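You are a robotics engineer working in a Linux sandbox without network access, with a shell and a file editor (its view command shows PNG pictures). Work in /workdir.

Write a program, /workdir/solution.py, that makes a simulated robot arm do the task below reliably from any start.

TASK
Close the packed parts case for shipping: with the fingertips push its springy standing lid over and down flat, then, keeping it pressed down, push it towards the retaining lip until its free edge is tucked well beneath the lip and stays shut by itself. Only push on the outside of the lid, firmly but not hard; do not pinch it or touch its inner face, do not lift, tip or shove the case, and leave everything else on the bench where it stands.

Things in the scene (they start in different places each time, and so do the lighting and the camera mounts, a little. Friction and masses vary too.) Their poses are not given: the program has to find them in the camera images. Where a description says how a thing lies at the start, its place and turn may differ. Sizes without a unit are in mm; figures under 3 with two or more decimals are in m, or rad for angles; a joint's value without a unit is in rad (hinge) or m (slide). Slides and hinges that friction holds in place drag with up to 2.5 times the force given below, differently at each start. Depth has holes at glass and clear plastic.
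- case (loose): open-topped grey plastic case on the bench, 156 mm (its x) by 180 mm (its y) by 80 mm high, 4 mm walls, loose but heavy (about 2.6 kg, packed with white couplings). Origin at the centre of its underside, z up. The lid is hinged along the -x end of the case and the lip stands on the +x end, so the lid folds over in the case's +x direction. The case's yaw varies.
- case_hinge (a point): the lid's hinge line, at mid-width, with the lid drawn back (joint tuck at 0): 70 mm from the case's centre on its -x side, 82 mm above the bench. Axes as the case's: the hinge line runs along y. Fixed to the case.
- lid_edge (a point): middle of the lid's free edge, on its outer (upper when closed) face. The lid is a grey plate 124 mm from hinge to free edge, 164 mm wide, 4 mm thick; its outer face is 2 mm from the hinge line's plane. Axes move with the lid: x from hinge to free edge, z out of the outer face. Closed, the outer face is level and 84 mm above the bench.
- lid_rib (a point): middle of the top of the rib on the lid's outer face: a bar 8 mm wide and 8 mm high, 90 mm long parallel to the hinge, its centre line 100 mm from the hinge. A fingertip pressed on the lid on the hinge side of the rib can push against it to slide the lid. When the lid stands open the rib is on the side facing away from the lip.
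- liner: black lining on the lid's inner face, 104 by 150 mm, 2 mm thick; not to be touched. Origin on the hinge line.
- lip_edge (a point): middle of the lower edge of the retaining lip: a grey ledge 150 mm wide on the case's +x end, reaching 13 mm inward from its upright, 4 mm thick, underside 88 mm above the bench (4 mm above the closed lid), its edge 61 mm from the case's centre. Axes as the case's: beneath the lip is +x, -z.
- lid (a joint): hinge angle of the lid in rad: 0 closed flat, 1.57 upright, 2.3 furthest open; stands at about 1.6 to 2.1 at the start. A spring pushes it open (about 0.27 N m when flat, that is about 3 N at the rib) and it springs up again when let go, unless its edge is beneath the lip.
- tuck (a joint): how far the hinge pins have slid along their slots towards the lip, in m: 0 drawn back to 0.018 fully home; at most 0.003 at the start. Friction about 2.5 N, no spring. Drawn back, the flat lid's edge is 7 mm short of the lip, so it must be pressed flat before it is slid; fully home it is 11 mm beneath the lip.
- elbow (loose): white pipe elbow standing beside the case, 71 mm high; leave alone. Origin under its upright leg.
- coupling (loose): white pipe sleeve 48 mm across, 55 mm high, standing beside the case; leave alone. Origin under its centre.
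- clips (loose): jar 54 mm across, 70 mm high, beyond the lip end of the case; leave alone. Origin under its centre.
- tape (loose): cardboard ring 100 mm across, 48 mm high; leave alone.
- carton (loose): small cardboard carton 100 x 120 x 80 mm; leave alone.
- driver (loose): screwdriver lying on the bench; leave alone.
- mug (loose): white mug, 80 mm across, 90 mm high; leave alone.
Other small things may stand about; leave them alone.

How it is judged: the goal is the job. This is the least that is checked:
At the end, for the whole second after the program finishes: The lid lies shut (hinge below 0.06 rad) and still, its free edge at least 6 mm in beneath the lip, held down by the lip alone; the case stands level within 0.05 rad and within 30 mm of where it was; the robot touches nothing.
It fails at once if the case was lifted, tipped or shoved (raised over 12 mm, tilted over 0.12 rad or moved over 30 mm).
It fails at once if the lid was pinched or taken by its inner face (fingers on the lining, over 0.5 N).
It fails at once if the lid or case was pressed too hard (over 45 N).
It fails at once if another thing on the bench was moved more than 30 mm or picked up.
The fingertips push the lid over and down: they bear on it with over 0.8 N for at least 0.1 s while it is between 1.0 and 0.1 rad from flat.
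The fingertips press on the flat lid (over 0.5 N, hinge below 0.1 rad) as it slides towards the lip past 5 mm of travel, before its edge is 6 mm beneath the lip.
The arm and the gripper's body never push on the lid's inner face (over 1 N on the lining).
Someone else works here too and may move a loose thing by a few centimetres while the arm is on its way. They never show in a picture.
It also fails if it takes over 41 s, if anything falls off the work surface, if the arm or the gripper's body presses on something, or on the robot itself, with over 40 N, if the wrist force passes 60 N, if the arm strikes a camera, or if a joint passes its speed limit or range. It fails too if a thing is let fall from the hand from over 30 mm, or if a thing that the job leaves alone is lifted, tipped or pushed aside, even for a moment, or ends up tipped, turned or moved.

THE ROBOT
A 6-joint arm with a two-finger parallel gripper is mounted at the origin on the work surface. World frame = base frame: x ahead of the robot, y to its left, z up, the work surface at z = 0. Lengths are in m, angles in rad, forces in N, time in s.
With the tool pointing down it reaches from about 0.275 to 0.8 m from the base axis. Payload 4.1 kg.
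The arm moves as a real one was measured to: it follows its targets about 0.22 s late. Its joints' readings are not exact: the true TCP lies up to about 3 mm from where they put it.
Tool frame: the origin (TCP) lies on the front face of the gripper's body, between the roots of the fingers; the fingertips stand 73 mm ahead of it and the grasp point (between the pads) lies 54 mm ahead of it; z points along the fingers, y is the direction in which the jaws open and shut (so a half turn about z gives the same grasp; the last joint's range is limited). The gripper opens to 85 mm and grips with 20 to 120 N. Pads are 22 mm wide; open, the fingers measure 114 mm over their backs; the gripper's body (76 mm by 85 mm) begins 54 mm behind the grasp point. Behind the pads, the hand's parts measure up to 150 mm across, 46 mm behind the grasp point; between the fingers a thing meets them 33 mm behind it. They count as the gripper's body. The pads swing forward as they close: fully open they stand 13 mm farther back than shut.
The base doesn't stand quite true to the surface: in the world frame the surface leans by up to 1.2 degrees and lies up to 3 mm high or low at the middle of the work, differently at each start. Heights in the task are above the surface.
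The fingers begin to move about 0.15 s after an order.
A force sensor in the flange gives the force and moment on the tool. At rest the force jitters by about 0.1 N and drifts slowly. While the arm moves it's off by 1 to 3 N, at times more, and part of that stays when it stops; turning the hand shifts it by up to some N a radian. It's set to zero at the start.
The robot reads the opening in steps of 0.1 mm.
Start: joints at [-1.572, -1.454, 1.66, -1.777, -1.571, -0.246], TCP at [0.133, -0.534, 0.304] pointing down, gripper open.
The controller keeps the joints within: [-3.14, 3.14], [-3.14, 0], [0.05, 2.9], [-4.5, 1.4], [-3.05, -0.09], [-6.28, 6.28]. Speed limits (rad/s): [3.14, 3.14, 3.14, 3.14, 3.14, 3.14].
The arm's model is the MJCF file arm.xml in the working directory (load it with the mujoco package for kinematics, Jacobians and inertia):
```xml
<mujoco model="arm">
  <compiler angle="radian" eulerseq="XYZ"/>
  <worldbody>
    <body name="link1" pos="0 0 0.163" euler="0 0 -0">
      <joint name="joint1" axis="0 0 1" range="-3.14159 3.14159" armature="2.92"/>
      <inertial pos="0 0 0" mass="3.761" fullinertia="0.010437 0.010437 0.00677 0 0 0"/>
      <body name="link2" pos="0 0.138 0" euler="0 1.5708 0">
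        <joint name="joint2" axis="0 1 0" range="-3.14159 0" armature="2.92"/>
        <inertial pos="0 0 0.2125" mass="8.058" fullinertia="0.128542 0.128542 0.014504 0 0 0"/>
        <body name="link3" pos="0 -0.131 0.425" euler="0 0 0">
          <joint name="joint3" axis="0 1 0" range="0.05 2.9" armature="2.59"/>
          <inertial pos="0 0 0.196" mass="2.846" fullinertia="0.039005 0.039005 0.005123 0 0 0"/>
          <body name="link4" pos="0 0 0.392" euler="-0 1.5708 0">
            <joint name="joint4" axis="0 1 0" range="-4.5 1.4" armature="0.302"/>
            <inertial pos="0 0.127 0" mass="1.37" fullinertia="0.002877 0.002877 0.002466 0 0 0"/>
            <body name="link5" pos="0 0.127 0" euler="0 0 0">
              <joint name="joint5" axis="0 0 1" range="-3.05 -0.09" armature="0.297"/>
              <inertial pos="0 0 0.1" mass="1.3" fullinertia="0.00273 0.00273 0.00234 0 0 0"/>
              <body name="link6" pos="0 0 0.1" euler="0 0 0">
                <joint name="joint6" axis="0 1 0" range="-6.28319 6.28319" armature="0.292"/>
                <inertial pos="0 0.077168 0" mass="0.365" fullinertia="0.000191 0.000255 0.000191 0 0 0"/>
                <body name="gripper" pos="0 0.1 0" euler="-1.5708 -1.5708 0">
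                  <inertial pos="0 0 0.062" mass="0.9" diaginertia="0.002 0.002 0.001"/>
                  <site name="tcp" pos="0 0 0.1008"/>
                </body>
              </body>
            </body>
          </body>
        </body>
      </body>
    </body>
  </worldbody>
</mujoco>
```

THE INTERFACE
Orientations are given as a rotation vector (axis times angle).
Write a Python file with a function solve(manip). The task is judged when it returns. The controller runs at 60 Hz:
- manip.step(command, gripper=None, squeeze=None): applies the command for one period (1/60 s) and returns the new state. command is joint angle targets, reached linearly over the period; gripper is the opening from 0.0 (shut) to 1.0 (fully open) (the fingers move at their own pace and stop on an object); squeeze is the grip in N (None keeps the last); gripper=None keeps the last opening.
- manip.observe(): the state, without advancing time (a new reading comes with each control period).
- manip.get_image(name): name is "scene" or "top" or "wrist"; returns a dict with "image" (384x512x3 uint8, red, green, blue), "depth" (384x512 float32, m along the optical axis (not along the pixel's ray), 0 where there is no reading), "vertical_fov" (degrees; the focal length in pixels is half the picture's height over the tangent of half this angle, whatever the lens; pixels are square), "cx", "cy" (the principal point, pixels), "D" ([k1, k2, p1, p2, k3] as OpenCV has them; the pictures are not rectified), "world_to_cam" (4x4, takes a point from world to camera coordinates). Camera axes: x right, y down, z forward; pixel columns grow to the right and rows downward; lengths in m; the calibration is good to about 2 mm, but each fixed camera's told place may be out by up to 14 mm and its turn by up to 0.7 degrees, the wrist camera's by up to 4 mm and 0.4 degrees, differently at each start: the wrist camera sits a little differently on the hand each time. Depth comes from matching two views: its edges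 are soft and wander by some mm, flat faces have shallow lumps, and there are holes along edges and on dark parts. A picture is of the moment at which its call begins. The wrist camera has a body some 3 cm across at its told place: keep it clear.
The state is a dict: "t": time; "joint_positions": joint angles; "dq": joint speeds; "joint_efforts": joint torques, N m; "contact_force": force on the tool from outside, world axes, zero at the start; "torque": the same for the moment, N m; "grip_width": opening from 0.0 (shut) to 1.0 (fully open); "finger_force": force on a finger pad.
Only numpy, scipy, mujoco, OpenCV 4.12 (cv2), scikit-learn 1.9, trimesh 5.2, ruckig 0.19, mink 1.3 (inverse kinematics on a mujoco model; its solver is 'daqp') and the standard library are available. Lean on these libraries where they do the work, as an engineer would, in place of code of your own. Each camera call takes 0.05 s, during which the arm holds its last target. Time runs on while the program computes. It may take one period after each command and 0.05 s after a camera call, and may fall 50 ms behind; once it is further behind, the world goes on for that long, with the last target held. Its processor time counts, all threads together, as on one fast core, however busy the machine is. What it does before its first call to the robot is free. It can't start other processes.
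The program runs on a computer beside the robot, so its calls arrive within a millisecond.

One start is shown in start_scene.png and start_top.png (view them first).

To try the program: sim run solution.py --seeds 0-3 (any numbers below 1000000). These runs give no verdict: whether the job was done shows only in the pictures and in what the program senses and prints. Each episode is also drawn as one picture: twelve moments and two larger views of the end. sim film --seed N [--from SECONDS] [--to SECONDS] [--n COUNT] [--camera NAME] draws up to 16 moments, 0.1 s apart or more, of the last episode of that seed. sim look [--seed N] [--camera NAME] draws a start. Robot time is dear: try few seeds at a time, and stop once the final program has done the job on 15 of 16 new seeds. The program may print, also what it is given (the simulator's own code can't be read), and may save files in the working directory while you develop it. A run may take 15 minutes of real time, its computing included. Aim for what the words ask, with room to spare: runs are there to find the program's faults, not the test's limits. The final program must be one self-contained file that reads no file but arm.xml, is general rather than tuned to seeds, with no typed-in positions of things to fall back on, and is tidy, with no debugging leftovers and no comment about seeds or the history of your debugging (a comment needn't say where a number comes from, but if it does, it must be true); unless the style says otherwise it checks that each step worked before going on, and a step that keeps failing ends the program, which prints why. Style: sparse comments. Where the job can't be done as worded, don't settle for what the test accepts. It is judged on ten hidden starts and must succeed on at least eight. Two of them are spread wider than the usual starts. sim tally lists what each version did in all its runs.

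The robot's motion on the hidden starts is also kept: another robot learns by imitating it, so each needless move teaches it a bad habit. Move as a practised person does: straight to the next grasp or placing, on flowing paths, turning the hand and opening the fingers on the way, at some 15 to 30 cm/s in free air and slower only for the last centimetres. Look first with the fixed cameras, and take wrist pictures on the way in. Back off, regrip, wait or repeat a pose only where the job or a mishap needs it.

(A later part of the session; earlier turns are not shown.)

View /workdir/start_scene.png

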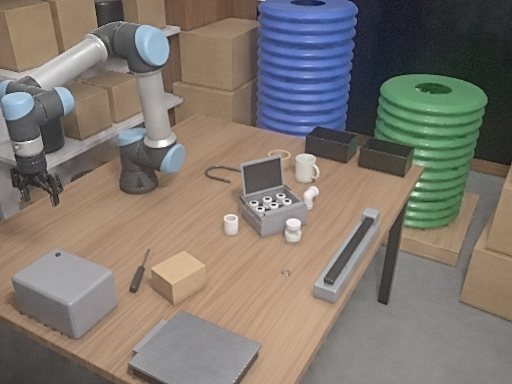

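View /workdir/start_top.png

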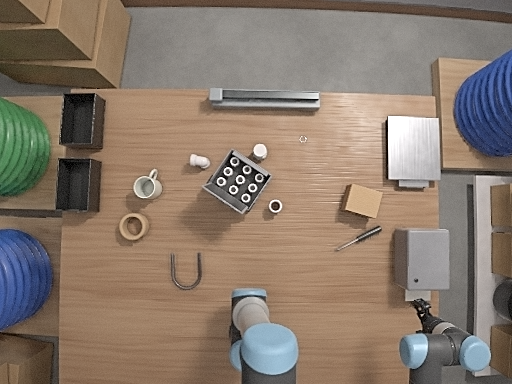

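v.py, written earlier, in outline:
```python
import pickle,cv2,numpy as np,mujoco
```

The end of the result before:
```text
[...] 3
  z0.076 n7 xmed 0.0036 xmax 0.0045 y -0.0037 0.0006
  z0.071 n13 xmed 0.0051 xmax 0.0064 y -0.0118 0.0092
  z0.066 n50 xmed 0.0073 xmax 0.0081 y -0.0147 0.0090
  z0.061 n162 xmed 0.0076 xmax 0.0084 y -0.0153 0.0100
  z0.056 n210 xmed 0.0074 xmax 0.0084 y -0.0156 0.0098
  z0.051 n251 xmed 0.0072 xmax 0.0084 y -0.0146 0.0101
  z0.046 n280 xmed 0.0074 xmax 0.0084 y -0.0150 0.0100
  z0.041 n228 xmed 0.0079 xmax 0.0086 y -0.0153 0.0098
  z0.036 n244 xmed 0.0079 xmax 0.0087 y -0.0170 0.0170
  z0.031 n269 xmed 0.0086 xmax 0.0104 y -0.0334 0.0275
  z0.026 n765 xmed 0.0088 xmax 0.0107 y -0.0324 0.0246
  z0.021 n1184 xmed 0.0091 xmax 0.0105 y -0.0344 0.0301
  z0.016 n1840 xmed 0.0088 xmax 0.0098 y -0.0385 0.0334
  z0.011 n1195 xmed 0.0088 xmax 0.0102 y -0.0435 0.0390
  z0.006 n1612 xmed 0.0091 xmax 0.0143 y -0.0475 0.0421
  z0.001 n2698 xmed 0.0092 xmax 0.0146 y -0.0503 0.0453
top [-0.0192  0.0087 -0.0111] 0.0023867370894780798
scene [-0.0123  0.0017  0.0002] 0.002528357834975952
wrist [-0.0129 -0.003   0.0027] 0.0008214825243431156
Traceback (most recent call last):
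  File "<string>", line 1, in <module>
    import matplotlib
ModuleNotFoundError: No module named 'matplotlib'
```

```bash
cd /workdir; cat > solution.py <<'E'
"""Fold the case's lid down with the closed fingertips and slide it under the lip."""
from collections import namedtuple

import cv2
import mink
import mujoco
import numpy as np
from scipy.interpolate import BSpline
from scipy.optimize import least_squares
from scipy.spatial.transform import Rotation

DT = 1 / 60

# Case frame: origin under its centre, x towards the lip, z up.
HALF_CASE = np.array([0.078, 0.090])
HINGE = np.array([-0.070, 0.0, 0.082])
LID_LENGTH = 0.124
LID_FACE = 0.002
LID_TOP = 0.084
RIB_BACK = 0.096
TUCK_HOME = 0.018

FINGER_LENGTH = 0.073
HALF_PAD = 0.011
WRIST_TO_TIP = 0.274


class Failure(Exception):
    pass


def wrap(angle):
    return (angle + np.pi) % (2 * np.pi) - np.pi


def turn(axis, angle):
    return Rotation.from_euler(axis, angle).as_matrix()


def smoothstep(x):
    x = np.clip(x, 0, 1)
    return x * x * (3 - 2 * x)


# ---------------------------------------------------------------- seeing

def point_cloud(shot, stride, nearest=0.0):
    depth = shot["depth"]
    rows, cols = np.nonzero(depth[::stride, ::stride] > nearest)
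    rows, cols = rows * stride, cols * stride
    focal = depth.shape[0] / 2 / np.tan(np.radians(shot["vertical_fov"]) / 2)
    intrinsics = np.array([[focal, 0, shot["cx"]], [0, focal, shot["cy"]], [0, 0, 1]])
    pixels = np.column_stack([cols, rows]).astype(np.float32)[:, None]
    rays = cv2.undistortPoints(pixels, intrinsics, np.asarray(shot["D"], float))[:, 0]
    points = np.column_stack([rays, np.ones(len(rays))]) * depth[rows, cols, None]
    to_world = np.linalg.inv(shot["world_to_cam"])
    return points @ to_world[:3, :3].T + to_world[:3, 3]


def thin(points, count):
    return points[np.random.default_rng(0).permutation(len(points))[:count]]


def fit_bench(points):
    """Coefficients (a, b, c) of the bench plane z = a x + b y + c."""
    low = thin(points[np.abs(points[:, 2]) < 0.05], 3000)
    if len(low) < 200:
        return None
    design = np.column_stack([low[:, :2], np.ones(len(low))])
    plane = np.array([0, 0, np.median(low[:, 2])])
    for band in (0.02, 0.01, 0.005, 0.003):
        on = np.abs(low[:, 2] - design @ plane) < band
        plane = np.linalg.lstsq(design[on], low[on, 2], rcond=None)[0]
    return plane


def bench_view(shot):
    """A fixed camera's points within the arm's reach, with z as height above the bench."""
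    points = point_cloud(shot, 1)
    points = points[(points[:, 0] > 0.15) & (np.hypot(points[:, 0], points[:, 1]) < 0.95)]
    plane = fit_bench(points)
    if plane is None:
        raise Failure("a fixed camera does not show the bench")
    points[:, 2] -= points[:, :2] @ plane[:2] + plane[2]
    return points


def search_case(top, side):
    """Rough (x, y, yaw, lid angle): match the footprint, with the tall lid at one end."""
    cell, corner, shape = 0.006, np.array([0.1, -0.7]), (145, 235)

    def occupied(points, low, high):
        xy = points[(points[:, 2] > low) & (points[:, 2] < high), :2]
        extent = np.column_stack([corner, corner + cell * np.array(shape)])
        return (np.histogram2d(*xy.T, bins=shape, range=extent)[0] > 0).astype(np.float32)

    both = np.vstack([top, side])
    body = occupied(top, 0.025, 0.11) - occupied(top, -0.02, 0.015)
    tall = occupied(both, 0.14, 0.22)
    grid = np.moveaxis(np.mgrid[-32:33, -32:33], 0, -1) * cell
    best = (-np.inf,)
    for yaw in np.radians(np.arange(0, 360, 6)):
        local = grid @ turn("z", yaw)[:2, :2]
        outside = (np.abs(local) - HALF_CASE).max(-1)
        footprint = np.select([outside < 0, outside < 0.02], [1, -1]).astype(np.float32)
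        lid_zone = (np.abs(local - [-0.105, 0]) < [0.06, 0.085]).all(-1).astype(np.float32)
        score = cv2.filter2D(body, -1, footprint, borderType=cv2.BORDER_CONSTANT)
        score += 5 * np.minimum(cv2.filter2D(tall, -1, lid_zone, borderType=cv2.BORDER_CONSTANT), 60)
        peak = np.unravel_index(score.argmax(), shape)
        best = max(best, (score[peak], *(corner + (np.array(peak) + 0.5) * cell), yaw))
    return best
E
cat > t1.py <<'E'
from solution import *
import pickle,time
for i in range(4):
    d=pickle.load(open(f'data/cap{i}.pkl','rb'))
    t=time.process_time()
    a,b=bench_view(d['top']),bench_view(d['scene']);t1=time.process_time()
    r=search_case(a,b);print(np.round(r,3),np.degrees(r[3]),t1-t,time.process_time()-t1)
E
OMP_NUM_THREADS=1 python t1.py
```

```text
[ 1.174e+03  5.530e-01 -1.510e-01  1.571e+00] 90.0 0.088452643 0.309673976
[ 1.197e+03  5.230e-01 -4.900e-02  6.178e+00] 354.0 0.07354636700000006 0.3139670889999999
[1.138e+03 6.190e-01 4.700e-02 1.990e+00] 114.00000000000001 0.07637072800000011 0.30420867499999993
[1.055e+03 6.550e-01 4.100e-02 9.420e-01] 54.0 0.07029218000000004 0.3079511909999999
```

```bash
cd /workdir; cat > motion_part.py <<'E'


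# ---------------------------------------------------------------- moving

class Case(namedtuple("Case", "origin axes lid tuck")):
    """Where the case stands, with its lid's angle and slide."""

    @property
    def yaw(self):
        return np.arctan2(self.axes[1, 0], self.axes[0, 0])

    def to_world(self, local):
        return np.asarray(local) @ self.axes.T + self.origin

    def to_local(self, world):
        return (np.asarray(world) - self.origin) @ self.axes


class Hand:
    """Drives the arm by poses (x, y, z, heading, tilt) of the fingertips' leading edge.

    The hand pushes along `heading`, jaws across it, fingers pointing `tilt` ahead of straight down.
    """

    def __init__(self, manip):
        model = mujoco.MjModel.from_xml_path("arm.xml")
        self.commanded = mink.Configuration(model)
        self.measured = mink.Configuration(model)
        self.task = mink.FrameTask("tcp", "site", position_cost=1.0, orientation_cost=0.3)
        self.limits = [mink.ConfigurationLimit(model),
                       mink.VelocityLimit(model, {model.joint(i).name: 2.5 for i in range(model.njnt)})]
        self.manip = manip
        self.state = manip.observe()
        self.commanded.update(np.array(self.state["joint_positions"]))
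        self.facing = 1
        self.target = self.pose()

    @property
    def time(self):
        return self.state["t"]

    def pose(self):
        self.measured.update(np.array(self.state["joint_positions"]))
        tcp = self.measured.get_transform_frame_to_world("tcp", "site").as_matrix()
        ahead = self.facing * tcp[:3, 0]
        nose = tcp[:3, 3] + FINGER_LENGTH * tcp[:3, 2] + HALF_PAD * ahead
        return np.array([*nose, np.arctan2(ahead[1], ahead[0]), np.arcsin(ahead[2])])

    def face(self, yaw):
        """Lead with the side of the fingers that needs the smaller turn of the wrist."""
        self.facing = 1
        self.facing = 1 if np.cos(yaw - self.pose()[3]) >= 0 else -1
        self.target = self.pose()

    def move(self, pose, elapsed=DT):
        frame = Rotation.from_euler("ZY", [pose[3], -pose[4]]).as_matrix()
        tcp = pose[:3] + frame @ [-HALF_PAD, 0, FINGER_LENGTH]
        rotation = mink.SO3.from_matrix(frame * [self.facing, -self.facing, -1])
        self.task.set_target(mink.SE3.from_rotation_and_translation(rotation, tcp))
        for _ in range(2):
            velocity = mink.solve_ik(self.commanded, [self.task], elapsed / 2, "daqp", 1e-6, limits=self.limits)
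            self.commanded.integrate_inplace(velocity, elapsed / 2)
        self.target = np.array(pose)
        self.state = self.manip.step(self.commanded.q, gripper=0.0, squeeze=40)

    def look(self, camera):
        return self.manip.get_image(camera)


PUSH_TILT = 0.40
WRIST_RANGE = (0.27, 0.81)
TRAVEL_HEIGHT = 0.26
FREE_SPEED, FOLD_SPEED, TOUCH_SPEED = 0.30, 0.12, 0.008
ACCELERATION = 0.6


def reachable_tilt(nose, ahead, wanted):
    """The tilt nearest `wanted` that keeps the wrist within the arm's reach."""
    tilts = np.linspace(wanted, -0.3, 60)
    wrists = nose[:2] - np.outer(HALF_PAD + WRIST_TO_TIP * np.sin(tilts), ahead[:2])
    radii = np.linalg.norm(wrists, axis=1)
    return tilts[np.abs(radii - np.clip(radii, *WRIST_RANGE)).argmin()]


class Stroke:
    """One curve from the start, down behind the lid and over its arc to just above flat."""

    DESCENT, CONTACT = 3.0, 5.0

    def __init__(self, start, case, yaw):
        def on_lid(angle, radius):
            return HINGE + [case.tuck, 0, 0] + turn("y", -angle) @ [radius, 0, LID_FACE]

        def pose(local, tilt):
            nose = case.to_world(local)
            return [*nose, yaw, reachable_tilt(nose, case.axes[:, 0], tilt)]

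        edge = on_lid(case.lid, LID_LENGTH)
        behind = min(edge[0], on_lid(case.lid, RIB_BACK)[0] - 0.008) - 0.022
        beside_edge = np.array([behind, 0, edge[2] + 0.015])
        entry = np.array([behind, 0, on_lid(case.lid, 0.084)[2]])
        toward_start = case.to_local(start[:3]) - beside_edge
        lean = 0.08 * toward_start[:2] / np.linalg.norm(toward_start[:2])
        above = np.array([behind + min(lean[0], 0), lean[1], TRAVEL_HEIGHT])
        poses = [pose(p, PUSH_TILT) for p in (above, beside_edge, entry)]

        # The radius shrinks towards the end so that friction keeps the lid drawn back, clear of the lip.
        for angle in np.linspace(case.lid - 0.1, 0.08, 9):
            radius = np.interp(angle, [0, 0.9], [0.080, 0.085])
            poses.append(pose(on_lid(angle, radius), np.interp(angle, [0.15, 1.3], [0, PUSH_TILT])))

        # The travel swings round the base rather than cutting close past it.
        first = np.array(poses[0])
        travel = [start + share * (first - start) for share in (0, 1 / 3, 2 / 3)]
        for point in travel[1:]:
            point[:2] *= max(1, 0.42 / np.linalg.norm(point[:2]))
            point[2] = first[2]
        travel[1][3:], travel[2][3:] = start[3:] + np.outer([0.4, 0.85], first[3:] - start[3:])
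        travel[1][4] = start[4]

        points = np.vstack([travel, poses])
        self.end = len(points) - 3
        self.curve = BSpline(np.r_[[0] * 3, np.arange(self.end + 1), [self.end] * 3], points, 3)

        self.knots = u = np.linspace(0, self.end, 400)
        tangent, bend = self.curve(u, 1)[:, :3], self.curve(u, 2)[:, :3]
        self.stretch = np.linalg.norm(tangent, axis=1)
        curvature = np.linalg.norm(np.cross(tangent, bend), axis=1) / self.stretch ** 3
        limit = np.minimum(np.interp(u, [3, 4.5], [FREE_SPEED, FOLD_SPEED]), np.sqrt(ACCELERATION / (curvature + 1e-6)))
        limit[-1] = TOUCH_SPEED
        # Slow down ahead of every bend and of the end.
        budget = 2 * 0.6 * ACCELERATION * np.cumsum(self.stretch) * u[1]
        self.speed = np.sqrt(np.minimum.accumulate((limit ** 2 + budget)[::-1])[::-1] - budget)

    def speed_at(self, u):
        return np.interp(u, self.knots, self.speed)

    def advance(self, u, distance):
        return min(self.end, u + distance / np.interp(u, self.knots, self.stretch))
E
cat > rec.py <<'E'


import pickle as _pk, os as _os, time as _tm
class _Rec:
    def __init__(s,m): s.m=m; s.log=[]; s.shots=[]
    def observe(s): return s.m.observe()
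    def step(s,c,**k):
        st=s.m.step(c,**k); s.log.append((np.array(c),st)); return st
    def get_image(s,n):
        st=s.m.observe(); f=s.m.get_image(n); s.shots.append((n,st,f)); return f
_solve=solve
def solve(manip):
    r=_Rec(manip)
    try: _solve(r)
    finally:
        name=f'data/run_{int(_tm.time()*1000)%10**8}_{_os.getpid()}.pkl'
        _pk.dump((r.log,r.shots),open(name,'wb')); print(name)
E
cat > probe.py <<'E'

def solve(manip):
    hand=Hand(manip)
    _,x,y,yaw=search_case(bench_view(hand.look('top')),bench_view(hand.look('scene')))
    print(x,y,yaw)
    case=Case(np.array([x,y,0]),turn('z',yaw),2.15,0.0)
    swing=np.arctan2(y,x)-np.arctan2(*hand.target[1::-1])
    hand.face(yaw-0.6*swing)
    start=hand.target
    yaw=start[3]+0.6*swing+wrap(yaw-start[3]-0.6*swing)
    st=Stroke(start,case,yaw)
    hand.move(start)
    u=v=0;t=hand.time-DT;nxt=0
    while u<3.2:
        dt=hand.time-t;t=hand.time
        v=min(v+ACCELERATION*dt,st.speed_at(u))
        u=st.advance(u,v*dt)
        hand.move(st.curve(u),dt)
        if u>1.3 and t>nxt:
            hand.look('wrist');nxt=t+.35;hand.state=manip.observe()
    for i in range(40): hand.move(hand.target)
    hand.look('wrist')
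E
cat solution.py motion_part.py probe.py rec.py > dev.py
cat > t2.py <<'E'
from dev import *
np.set_printoptions(precision=3,suppress=True,linewidth=150)
start=np.array([.136,-.544,.231,-1.326,0])
img=np.full((900,1500,3),255,np.uint8)
for j,lid in enumerate((1.6,1.85,2.15)):
  for yaw in np.radians(np.arange(0,360,45)):
    c=Case(np.array([.56,0,0]),turn('z',yaw),lid,0.)
    s=Stroke(start,c,yaw);P=c.to_local(s.curve(s.knots)[:,:3])
    px=lambda x,z:np.int32(np.c_[j*500+380+x*1400,450-z*1400])
    cv2.polylines(img,[px(P[:,0],P[:,2])[P[:,0]>-.26]],0,(200,0,0))
    for u in range(2,7):
        p=c.to_local(s.curve(u)[:3]);cv2.circle(img,tuple(px(p[0:1],p[2:3])[0].tolist()),2,(0,0,255))
    W=s.curve(s.knots);cv2.polylines(img,[np.int32(np.c_[j*500+150-W[:,1]*500,880-W[:,0]*500])],0,(0,120,0))
    T=np.sum(s.stretch*s.knots[1]/s.speed)
    print(lid,round(yaw,2),round(T,2),np.sum(s.stretch*s.knots[1]).round(2),s.speed[::25])
  cv2.polylines(img,[px(np.array([.078,-.07,-.07+.124*np.cos(lid)]),np.array([.082,.082,.082+.124*np.sin(lid)]))],0,(0,0,0),2)
cv2.imwrite('m.png',img)
E
python t2.py
```

View /workdir/m.png

```text
1.6 0.0 4.05 0.84 [0.3   0.3   0.3   0.276 0.179 0.129 0.12  0.12  0.12  0.12  0.12  0.12  0.12  0.12  0.12  0.12 ]
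1.6 0.79 3.9 0.79 [0.3   0.3   0.3   0.275 0.179 0.129 0.12  0.12  0.12  0.12  0.12  0.12  0.12  0.12  0.12  0.12 ]
1.6 1.57 3.98 0.82 [0.3   0.3   0.3   0.276 0.179 0.129 0.12  0.12  0.12  0.12  0.12  0.12  0.12  0.12  0.12  0.12 ]
1.6 2.36 4.23 0.89 [0.3   0.3   0.3   0.277 0.179 0.129 0.12  0.12  0.12  0.12  0.12  0.12  0.12  0.12  0.12  0.12 ]
1.6 3.14 4.58 0.98 [0.3   0.3   0.3   0.229 0.179 0.129 0.12  0.12  0.12  0.12  0.12  0.12  0.12  0.12  0.12  0.12 ]
1.6 3.93 4.85 1.03 [0.3   0.3   0.3   0.153 0.204 0.129 0.12  0.12  0.12  0.12  0.12  0.12  0.12  0.12  0.12  0.12 ]
1.6 4.71 4.7 1.0 [0.3   0.3   0.3   0.194 0.188 0.129 0.12  0.12  0.12  0.12  0.12  0.12  0.12  0.12  0.12  0.12 ]
1.6 5.5 4.33 0.92 [0.3   0.3   0.3   0.274 0.178 0.129 0.12  0.12  0.12  0.12  0.12  0.12  0.12  0.12  0.12  0.12 ]
1.85 0.0 4.22 0.85 [0.3   0.3   0.3   0.284 0.188 0.124 0.12  0.12  0.12  0.12  0.12  0.12  0.12  0.12  0.12  0.12 ]
1.85 0.79 4.03 0.79 [0.3   0.3   0.3   0.282 0.188 0.125 0.12  0.12  0.12  0.12  0.12  0.12  0.12  0.12  0.12  0.12 ]
1.85 1.57 4.13 0.82 [0.3   0.3   0.3   0.283 0.188 0.124 0.12  0.12  0.12  0.12  0.12  0.12  0.12  0.12  0.12  0.12 ]
1.85 2.36 4.44 0.92 [0.3   0.3   0.3   0.284 0.188 0.124 0.12  0.12  0.12  0.12  0.12  0.12  0.12  0.12  0.12  0.12 ]
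1.85 3.14 4.85 1.02 [0.3   0.3   0.3   0.229 0.19  0.124 0.12  0.12  0.12  0.12  0.12  0.12  0.12  0.12  0.12  0.12 ]
1.85 3.93 5.14 1.07 [0.3   0.3   0.3   0.159 0.201 0.124 0.12  0.12  0.12  0.12  0.12  0.12  0.12  0.12  0.12  0.12 ]
1.85 4.71 4.98 1.05 [0.3   0.3   0.3   0.195 0.201 0.124 0.12  0.12  0.12  0.12  0.12  0.12  0.12  0.12  0.12  0.12 ]
1.85 5.5 4.57 0.95 [0.3   0.3   0.3   0.278 0.187 0.124 0.12  0.12  0.12  0.12  0.12  0.12  0.12  0.12  0.12  0.12 ]
2.15 0.0 4.46 0.87 [0.3   0.3   0.3   0.299 0.203 0.119 0.12  0.12  0.12  0.12  0.12  0.12  0.12  0.12  0.12  0.12 ]
2.15 0.79 4.2 0.8 [0.3   0.3   0.3   0.298 0.205 0.121 0.12  0.12  0.12  0.12  0.12  0.12  0.12  0.12  0.12  0.12 ]
2.15 1.57 4.34 0.84 [0.3   0.3   0.3   0.298 0.204 0.12  0.12  0.12  0.12  0.12  0.12  0.12  0.12  0.12  0.12  0.12 ]
2.15 2.36 4.74 0.96 [0.3   0.3   0.3   0.298 0.201 0.117 0.12  0.12  0.12  0.12  0.12  0.12  0.12  0.12  0.12  0.12 ]
2.15 3.14 5.23 1.08 [0.3   0.3   0.3   0.232 0.199 0.117 0.12  0.12  0.12  0.12  0.12  0.12  0.12  0.12  0.12  0.12 ]
2.15 3.93 5.54 1.14 [0.3   0.3   0.3   0.172 0.197 0.117 0.12  0.12  0.12  0.12  0.12  0.12  0.12  0.12  0.12  0.12 ]
2.15 4.71 5.37 1.11 [0.3   0.3   0.3   0.2   0.198 0.117 0.12  0.12  0.12  0.12  0.12  0.12  0.12  0.12  0.12  0.12 ]
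2.15 5.5 4.92 1.0 [0.3   0.3   0.3   0.271 0.201 0.117 0.12  0.12  0.12  0.12  0.12  0.12  0.12  0.12  0.12  0.12 ]
```

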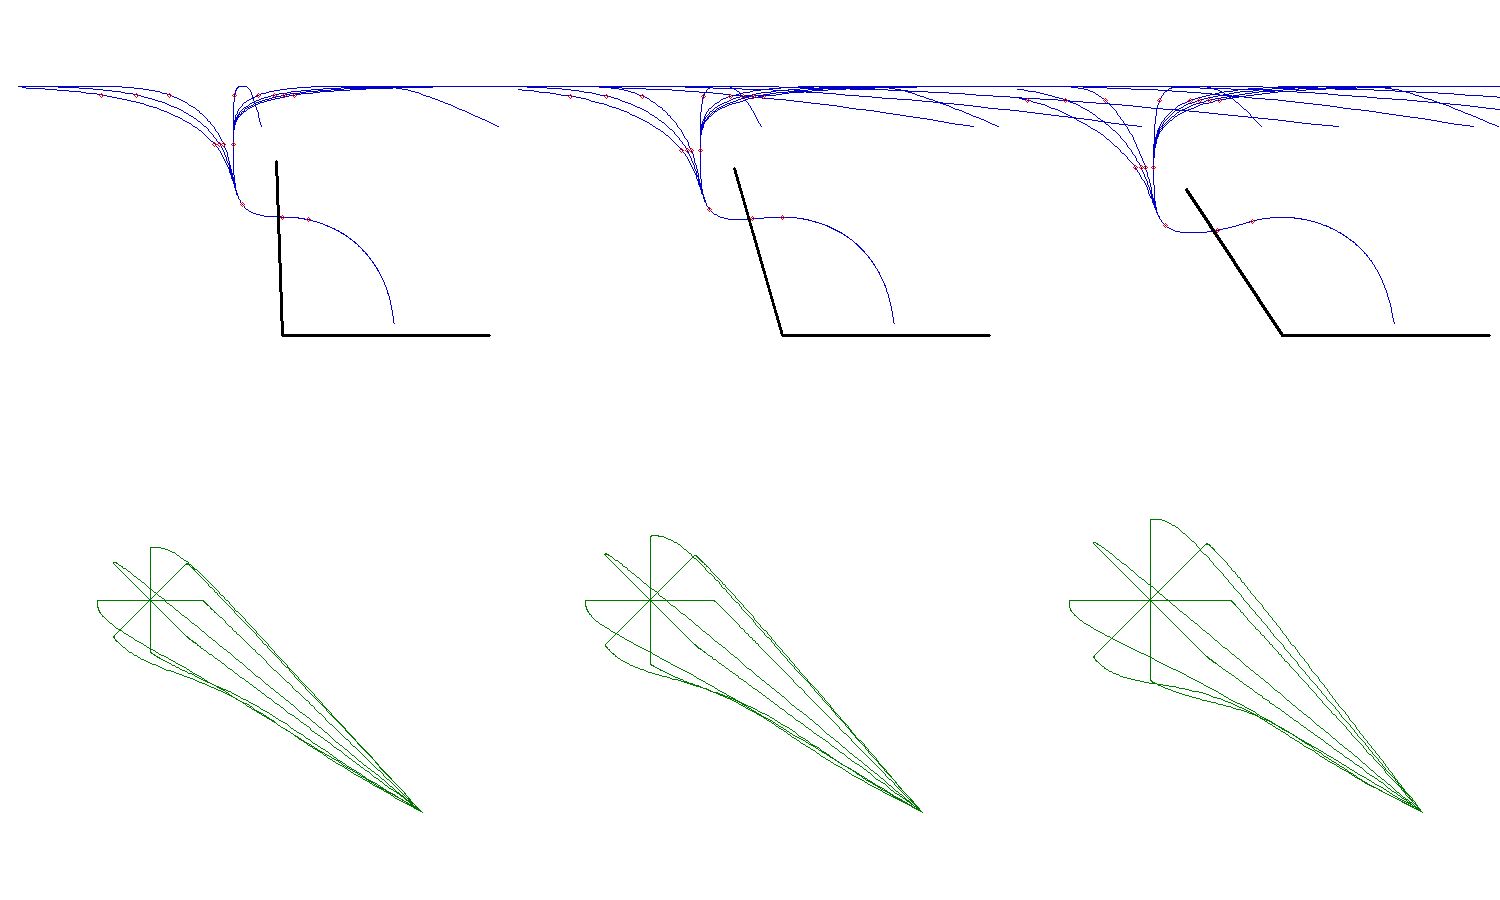

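```bash
cd /workdir; sed -i 's/while u<3.2/while u<2.6/' probe.py; cat solution.py motion_part.py probe.py rec.py > dev.py; sim run dev.py --seeds 5,8,10,2 2>&1 || sim run dev.py --seeds 8-11
```

```text
seed 5: ran (4.78 s, 0.17 s of it while the program computed)
  peaks (forces smoothed over 0.04 s; joint_speed as a share of its limit): {'wrist_N': 1.44, 'joint_speed': 0.23}
  printed:
    0.673 0.08900000000000008 1.4660765716752369
    data/run_15284831_5098.pkl
seed 8: ran (5.43 s, 0.16 s of it while the program computed)
  peaks (forces smoothed over 0.04 s; joint_speed as a share of its limit): {'wrist_N': 1.39, 'joint_speed': 0.3}
  printed:
    0.547 0.16700000000000004 2.9321531433504737
    data/run_15287270_5099.pkl
seed 10: ran (5.07 s, 0.15 s of it while the program computed)
  peaks (forces smoothed over 0.04 s; joint_speed as a share of its limit): {'wrist_N': 1.06, 'joint_speed': 0.25}
  printed:
    0.493 -0.1509999999999999 3.8746309394274117
    data/run_15286030_5102.pkl
seed 2: ran (4.34 s, 0.14 s of it while the program computed)
  peaks (forces smoothed over 0.04 s; joint_speed as a share of its limit): {'wrist_N': 1.43, 'joint_speed': 0.26}
  printed:
    0.523 -0.04899999999999993 6.178465552059927
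    data/run_15285278_5100.pkl
seed 2 drawn, picture: /workdir/pics/film_8_2.png
seed 5 drawn, picture: /workdir/pics/film_8_5.png
seed 8 drawn, picture: /workdir/pics/film_8_8.png
seed 10 drawn, picture: /workdir/pics/film_8_10.png
4 run
```

```bash
cd /workdir; cat > v3.py <<'E'
from v import *
import glob,sys
rows=[]
for f in sorted(glob.glob('data/run_*')):
    log,shots=pickle.load(open(f,'rb'))
    w=[s for s in shots if s[0]=='wrist']
    print(f,[s[1]['t'] for s in w])
    rows.append(np.hstack([cv2.resize(s[2]['image'][...,::-1],(400,300)) for s in w[-4:]]+[cv2.resize(cv2.applyColorMap(np.clip(cloud(w[-2][2])[...,2]/.22*255*(w[-2][2]['depth']>0),0,255).astype(np.uint8),cv2.COLORMAP_TURBO),(400,300))]) if len(w)>=4 else np.hstack([cv2.resize(s[2]['image'][...,::-1],(400,300)) for s in (w+w)[:5]]))
cv2.imwrite('m.png',np.vstack(rows))
t=np.array([s['t'] for c,s in log]);C=np.array([c for c,s in log]);Q=np.array([s['joint_positions'] for c,s in log]);V=np.array([s['dq'] for c,s in log]);F=np.array([s['contact_force'] for c,s in log])
for i in range(90,len(t),2): print(t[i],C[i,0].round(4),Q[i,0].round(4),V[i,0].round(3),V[i,1].round(3),F[i].round(1))
E
python v3.py
```

View /workdir/m.png

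```text
data/run_15284831_5098.pkl [2.0833, 2.45, 3.4333]
data/run_15285278_5100.pkl [1.7083, 2.075, 2.9917]
data/run_15286030_5102.pkl [2.25, 2.6167, 2.9833, 3.7167]
data/run_15287270_5099.pkl [2.575, 2.9417, 3.3083, 4.075]
1.775 -0.8503 -0.9944 0.666 0.159 [ 3.7 -1.  -0.1]
1.8083 -0.8279 -0.9721 0.668 0.179 [ 2.2 -0.   1. ]
1.8417 -0.8058 -0.9499 0.669 0.2 [ 1.  -0.7 -0.3]
1.875 -0.7838 -0.9275 0.669 0.22 [2.9 1.5 0. ]
1.9083 -0.7618 -0.9052 0.669 0.24 [ 3.3 -1.3 -1.1]
1.9417 -0.7402 -0.883 0.667 0.26 [4.2 0.2 0.9]
1.975 -0.7187 -0.8607 0.665 0.279 [ 3.9 -0.7 -0.3]
2.0083 -0.6973 -0.8386 0.661 0.298 [ 2.3  0.9 -1.4]
2.0417 -0.6762 -0.8165 0.661 0.317 [ 2.8 -0.9 -1.7]
2.075 -0.6554 -0.7946 0.656 0.336 [ 3.1 -1.2 -1.4]
2.1083 -0.6348 -0.7728 0.652 0.354 [ 3.3  1.1 -2.4]
2.1417 -0.6145 -0.7512 0.646 0.37 [ 3.8 -1.  -2.2]
2.175 -0.5945 -0.7297 0.64 0.387 [ 3.9 -2.2  0. ]
2.2083 -0.5747 -0.7084 0.634 0.402 [ 4.  -0.1  0. ]
2.2417 -0.5553 -0.6874 0.628 0.417 [ 6.4  1.3 -1.2]
2.275 -0.5362 -0.6666 0.621 0.43 [ 5.   0.7 -2.4]
2.3083 -0.5174 -0.646 0.613 0.442 [ 4.2 -1.   0.4]
2.3417 -0.499 -0.6257 0.605 0.453 [ 6.5 -0.6 -0.1]
2.375 -0.4809 -0.6056 0.596 0.465 [ 5.4  0.5 -1.4]
2.4083 -0.463 -0.5858 0.588 0.475 [ 5.7  1.3 -1.2]
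2.4417 -0.4456 -0.5663 0.58 0.483 [ 5.3  0.6 -1.1]
2.475 -0.4285 -0.5472 0.571 0.492 [ 4.7 -1.1 -1.1]
2.5083 -0.4116 -0.5283 0.562 0.499 [ 5.5 -1.2 -2.8]
2.5417 -0.3951 -0.5097 0.551 0.505 [ 4.7 -0.5 -1.9]
2.575 -0.379 -0.4915 0.542 0.514 [ 3.7 -1.4 -2.1]
2.6583 -0.3402 -0.4479 0.48 0.484 [ 6.   0.6 -2.5]
2.6917 -0.3251 -0.4325 0.459 0.48 [ 4.8 -1.9 -1.3]
2.725 -0.3103 -0.4167 0.487 0.53 [ 2.4 -0.1 -1.9]
2.7583 -0.2957 -0.4003 0.495 0.555 [ 2.2  0.1 -1.6]
2.7917 -0.2815 -0.3838 0.494 0.569 [ 5.3 -2.1 -1.8]
2.825 -0.2675 -0.3675 0.483 0.577 [ 5.4 -1.1 -1.1]
2.8583 -0.2537 -0.3515 0.476 0.582 [ 5.5 -2.2 -0.7]
2.8917 -0.2403 -0.3358 0.465 0.586 [ 4.8 -0.2 -1.2]
2.925 -0.227 -0.3204 0.455 0.591 [ 4.3 -0.  -3. ]
3.0083 -0.1956 -0.2837 0.419 0.581 [ 4.4 -0.7 -1. ]
3.0417 -0.1832 -0.2705 0.371 0.523 [ 3.  -1.  -0.9]
3.075 -0.1709 -0.258 0.386 0.573 [ 2.4 -4.3 -0.4]
3.1083 -0.1587 -0.2448 0.4 0.611 [ 4.9 -4.2 -0.1]
3.1417 -0.1468 -0.2314 0.403 0.628 [ 3.9  1.  -0.9]
3.175 -0.135 -0.218 0.4 0.635 [ 4.7  0.7 -0.8]
3.2083 -0.1233 -0.2048 0.394 0.633 [ 6.6  1.2 -0.3]
3.2417 -0.1122 -0.1918 0.385 0.63 [ 5.4  0.4 -2.8]
3.275 -0.1016 -0.1791 0.378 0.618 [ 6.   0.7 -2.3]
3.3083 -0.0917 -0.1666 0.372 0.599 [ 5.  -0.1 -1.2]
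3.3917 -0.0702 -0.1371 0.323 0.491 [ 7.3 -0.  -1.1]
3.425 -0.0664 -0.1269 0.295 0.433 [ 4.8  0.  -0.1]
3.4583 -0.0664 -0.117 0.301 0.396 [ 4.8  0.7 -0.3]
3.4917 -0.0664 -0.1071 0.285 0.346 [ 6.   1.  -1.4]
3.525 -0.0664 -0.0983 0.242 0.286 [ 5.6  2.4 -3. ]
3.5583 -0.0664 -0.091 0.198 0.228 [ 6.   1.9 -2.1]
3.5917 -0.0664 -0.0851 0.156 0.177 [ 6.1  0.9 -0.9]
3.625 -0.0664 -0.0805 0.121 0.136 [ 5.   1.8 -1.2]
3.6583 -0.0664 -0.077 0.092 0.104 [ 6.4  0.2 -0.9]
3.6917 -0.0664 -0.0743 0.07 0.078 [ 6.5  0.9 -1.8]
3.725 -0.0664 -0.0723 0.051 0.058 [ 5.6  0.1 -0.3]
3.7583 -0.0664 -0.0708 0.039 0.042 [ 5.6  0.3 -1.5]
3.7917 -0.0664 -0.0696 0.03 0.032 [ 6.1  0.4 -0.7]
3.825 -0.0664 -0.0688 0.022 0.024 [ 5.9  0.  -1.7]
3.8583 -0.0664 -0.0682 0.016 0.019 [ 6.2 -0.6 -1.1]
3.8917 -0.0664 -0.0677 0.012 0.014 [ 5.3  0.1 -1. ]
3.925 -0.0664 -0.0673 0.009 0.011 [ 5.5  0.7 -1.5]
3.9583 -0.0664 -0.0671 0.006 0.007 [ 5.5  0.9 -0.9]
3.9917 -0.0664 -0.0669 0.005 0.006 [ 5.6  0.3 -0.8]
4.025 -0.0664 -0.0668 0.004 0.004 [ 5.3 -0.1 -1. ]
4.0583 -0.0664 -0.0666 0.003 0.002 [ 4.8 -0.  -1.6]
```

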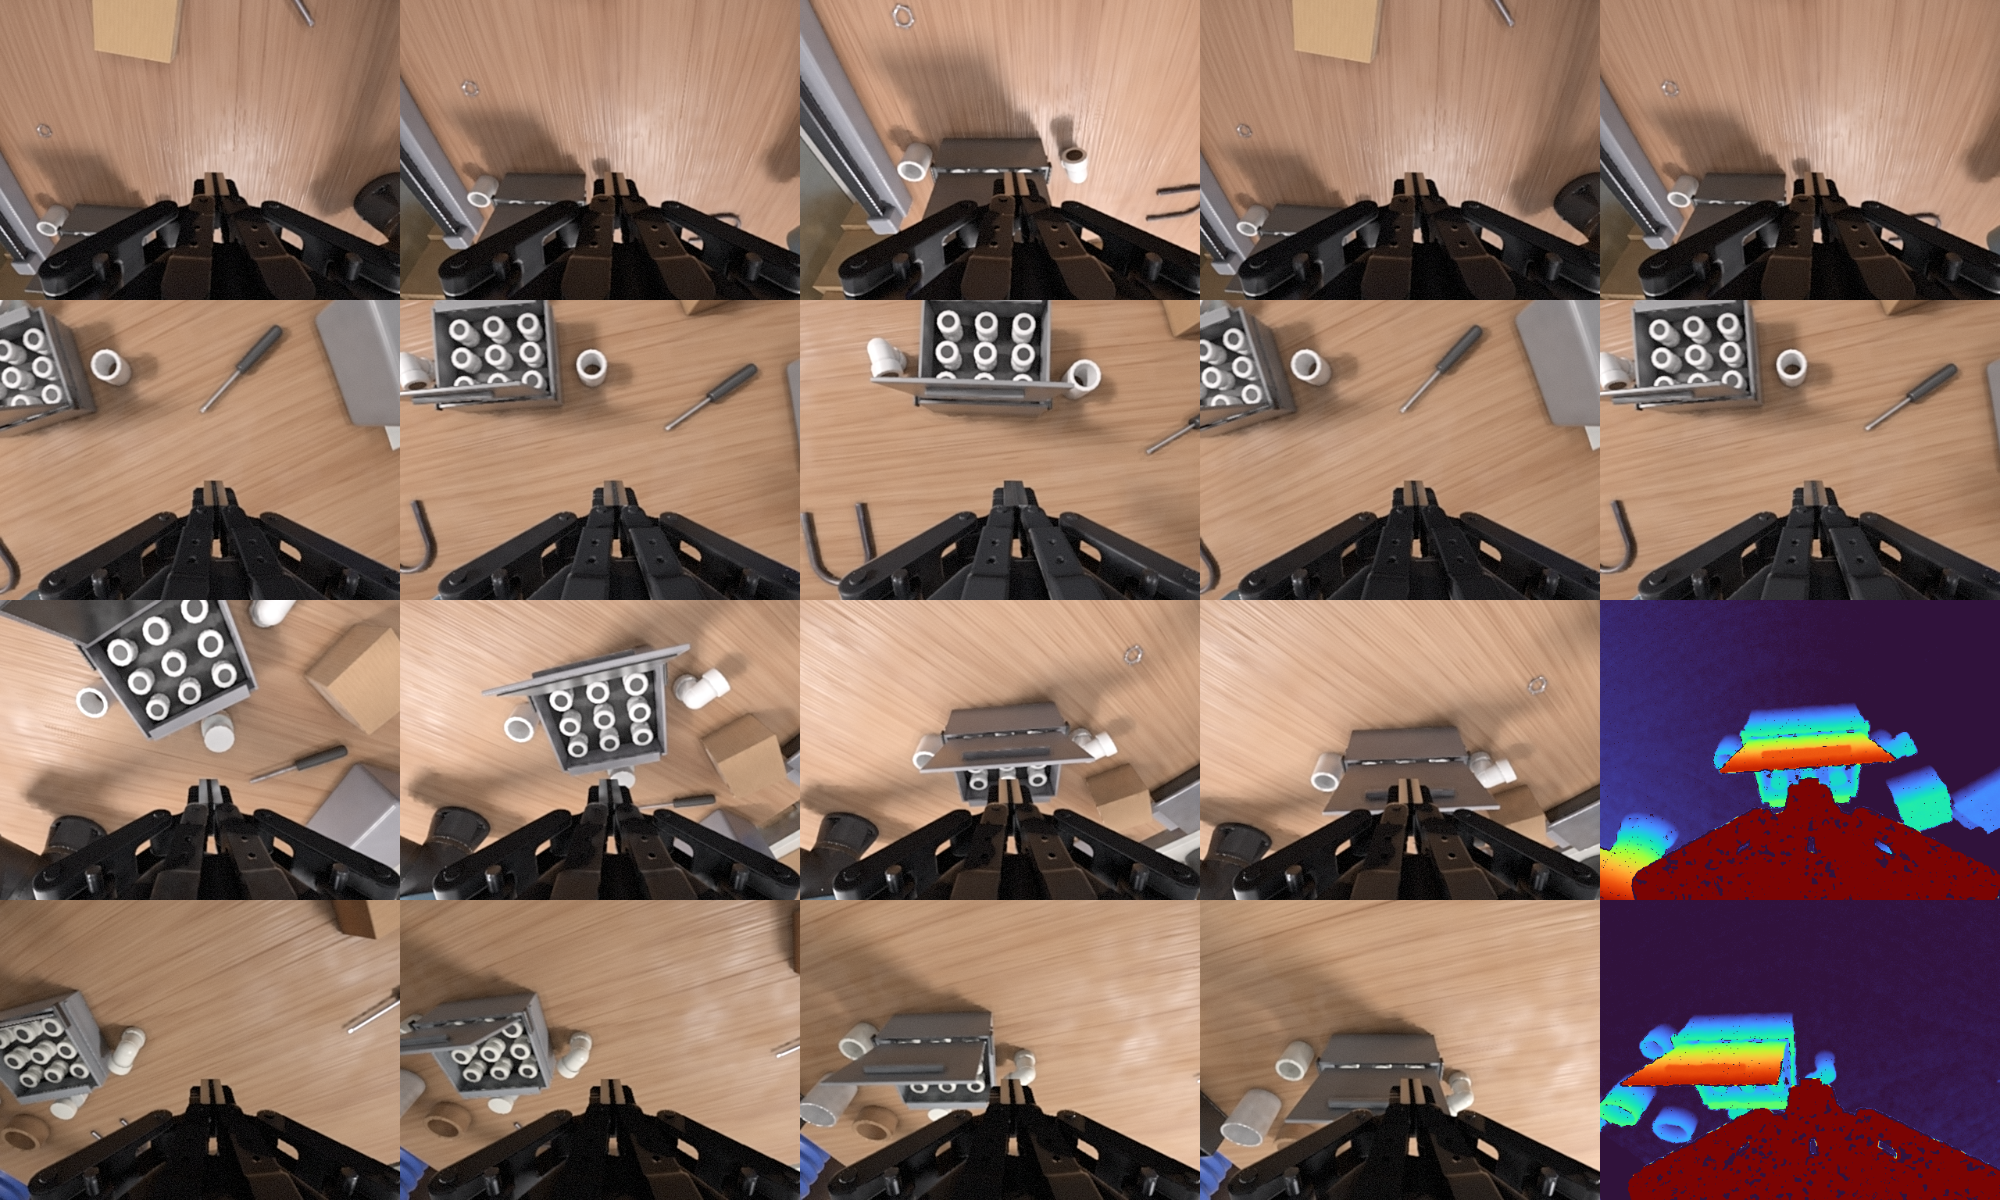

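```bash
cd /workdir; cat > fit_part.py <<'E'


def boxes(*rows):
    """Centres and half sizes from (x0, x1, half width, z0, z1) in mm."""
    x0, x1, half, z0, z1 = np.array(rows, float).T / 1000
    return np.column_stack([x0 + x1, 0 * half, z0 + z1]) / 2, np.column_stack([x1 - x0, 2 * half, z1 - z0]) / 2


def box_distance(points, centre, half):
    q = np.abs(points - centre) - half
    return np.sqrt((np.maximum(q, 0) ** 2).sum(-1)) + np.minimum(q.max(-1), 0)
E
cat > t3.py <<'E'
exec(open('solution.py').read()+open('motion_part.py').read())
import pickle,glob,time
np.set_printoptions(precision=4,suppress=True,linewidth=150)
rows=[]
for f in sorted(glob.glob('data/run_*')):
    log,shots=pickle.load(open(f,'rb'))
    _,x,y,yaw=search_case(bench_view(shots[0][2]),bench_view(shots[1][2]))
    a=np.zeros((500,600,3),np.uint8);b=np.zeros((500,600,3),np.uint8)
    for k,(n,s,sh) in enumerate(shots[2:][::-1][:3]):
        P=point_cloud(sh,1,0.18);P=P[np.hypot(P[:,0]-x,P[:,1]-y)<.3];pl=fit_bench(P);print(pl[:2],pl@[x,y,1])
        P[:,2]-=P[:,:2]@pl[:2]+pl[2]
        L=(P-[x,y,0])@turn('z',yaw);L=L[(L[:,2]>.01)]
        for im,Q,j,off in((a,L[abs(L[:,1])<.06],2,480),(b,L[L[:,2]>.07],1,250)):
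            u=np.int32(350+Q[:,0]*2200);v=np.int32(off-Q[:,j]*2200);g=(u>=0)&(u<600)&(v>=0)&(v<500)
            im[v[g],u[g],k]=255
    rows.append(np.vstack([a,b]))
cv2.imwrite('m.png',np.hstack(rows))
E
python t3.py
```

View /workdir/m.png

```text
[0.0058 0.0168] 0.0006974634755300448
[0.0049 0.0174] 0.0010472542781146173
[0.0041 0.017 ] 0.0011560737329603058
[0.0064 0.0097] -9.30677102002949e-05
[0.0059 0.0088] -0.0005213654018934215
[0.0054 0.0086] -0.0009043156373873553
[-0.0145  0.0142] 0.0013980893643543001
[-0.0147  0.0137] 0.001461411923303334
[-0.014   0.0135] 0.001651423941408511
[-0.0046 -0.0007] 0.0010281891070138788
[-0.0051 -0.001 ] 0.001015303703012364
[-0.005  -0.0015] 0.0008650764895435947
```

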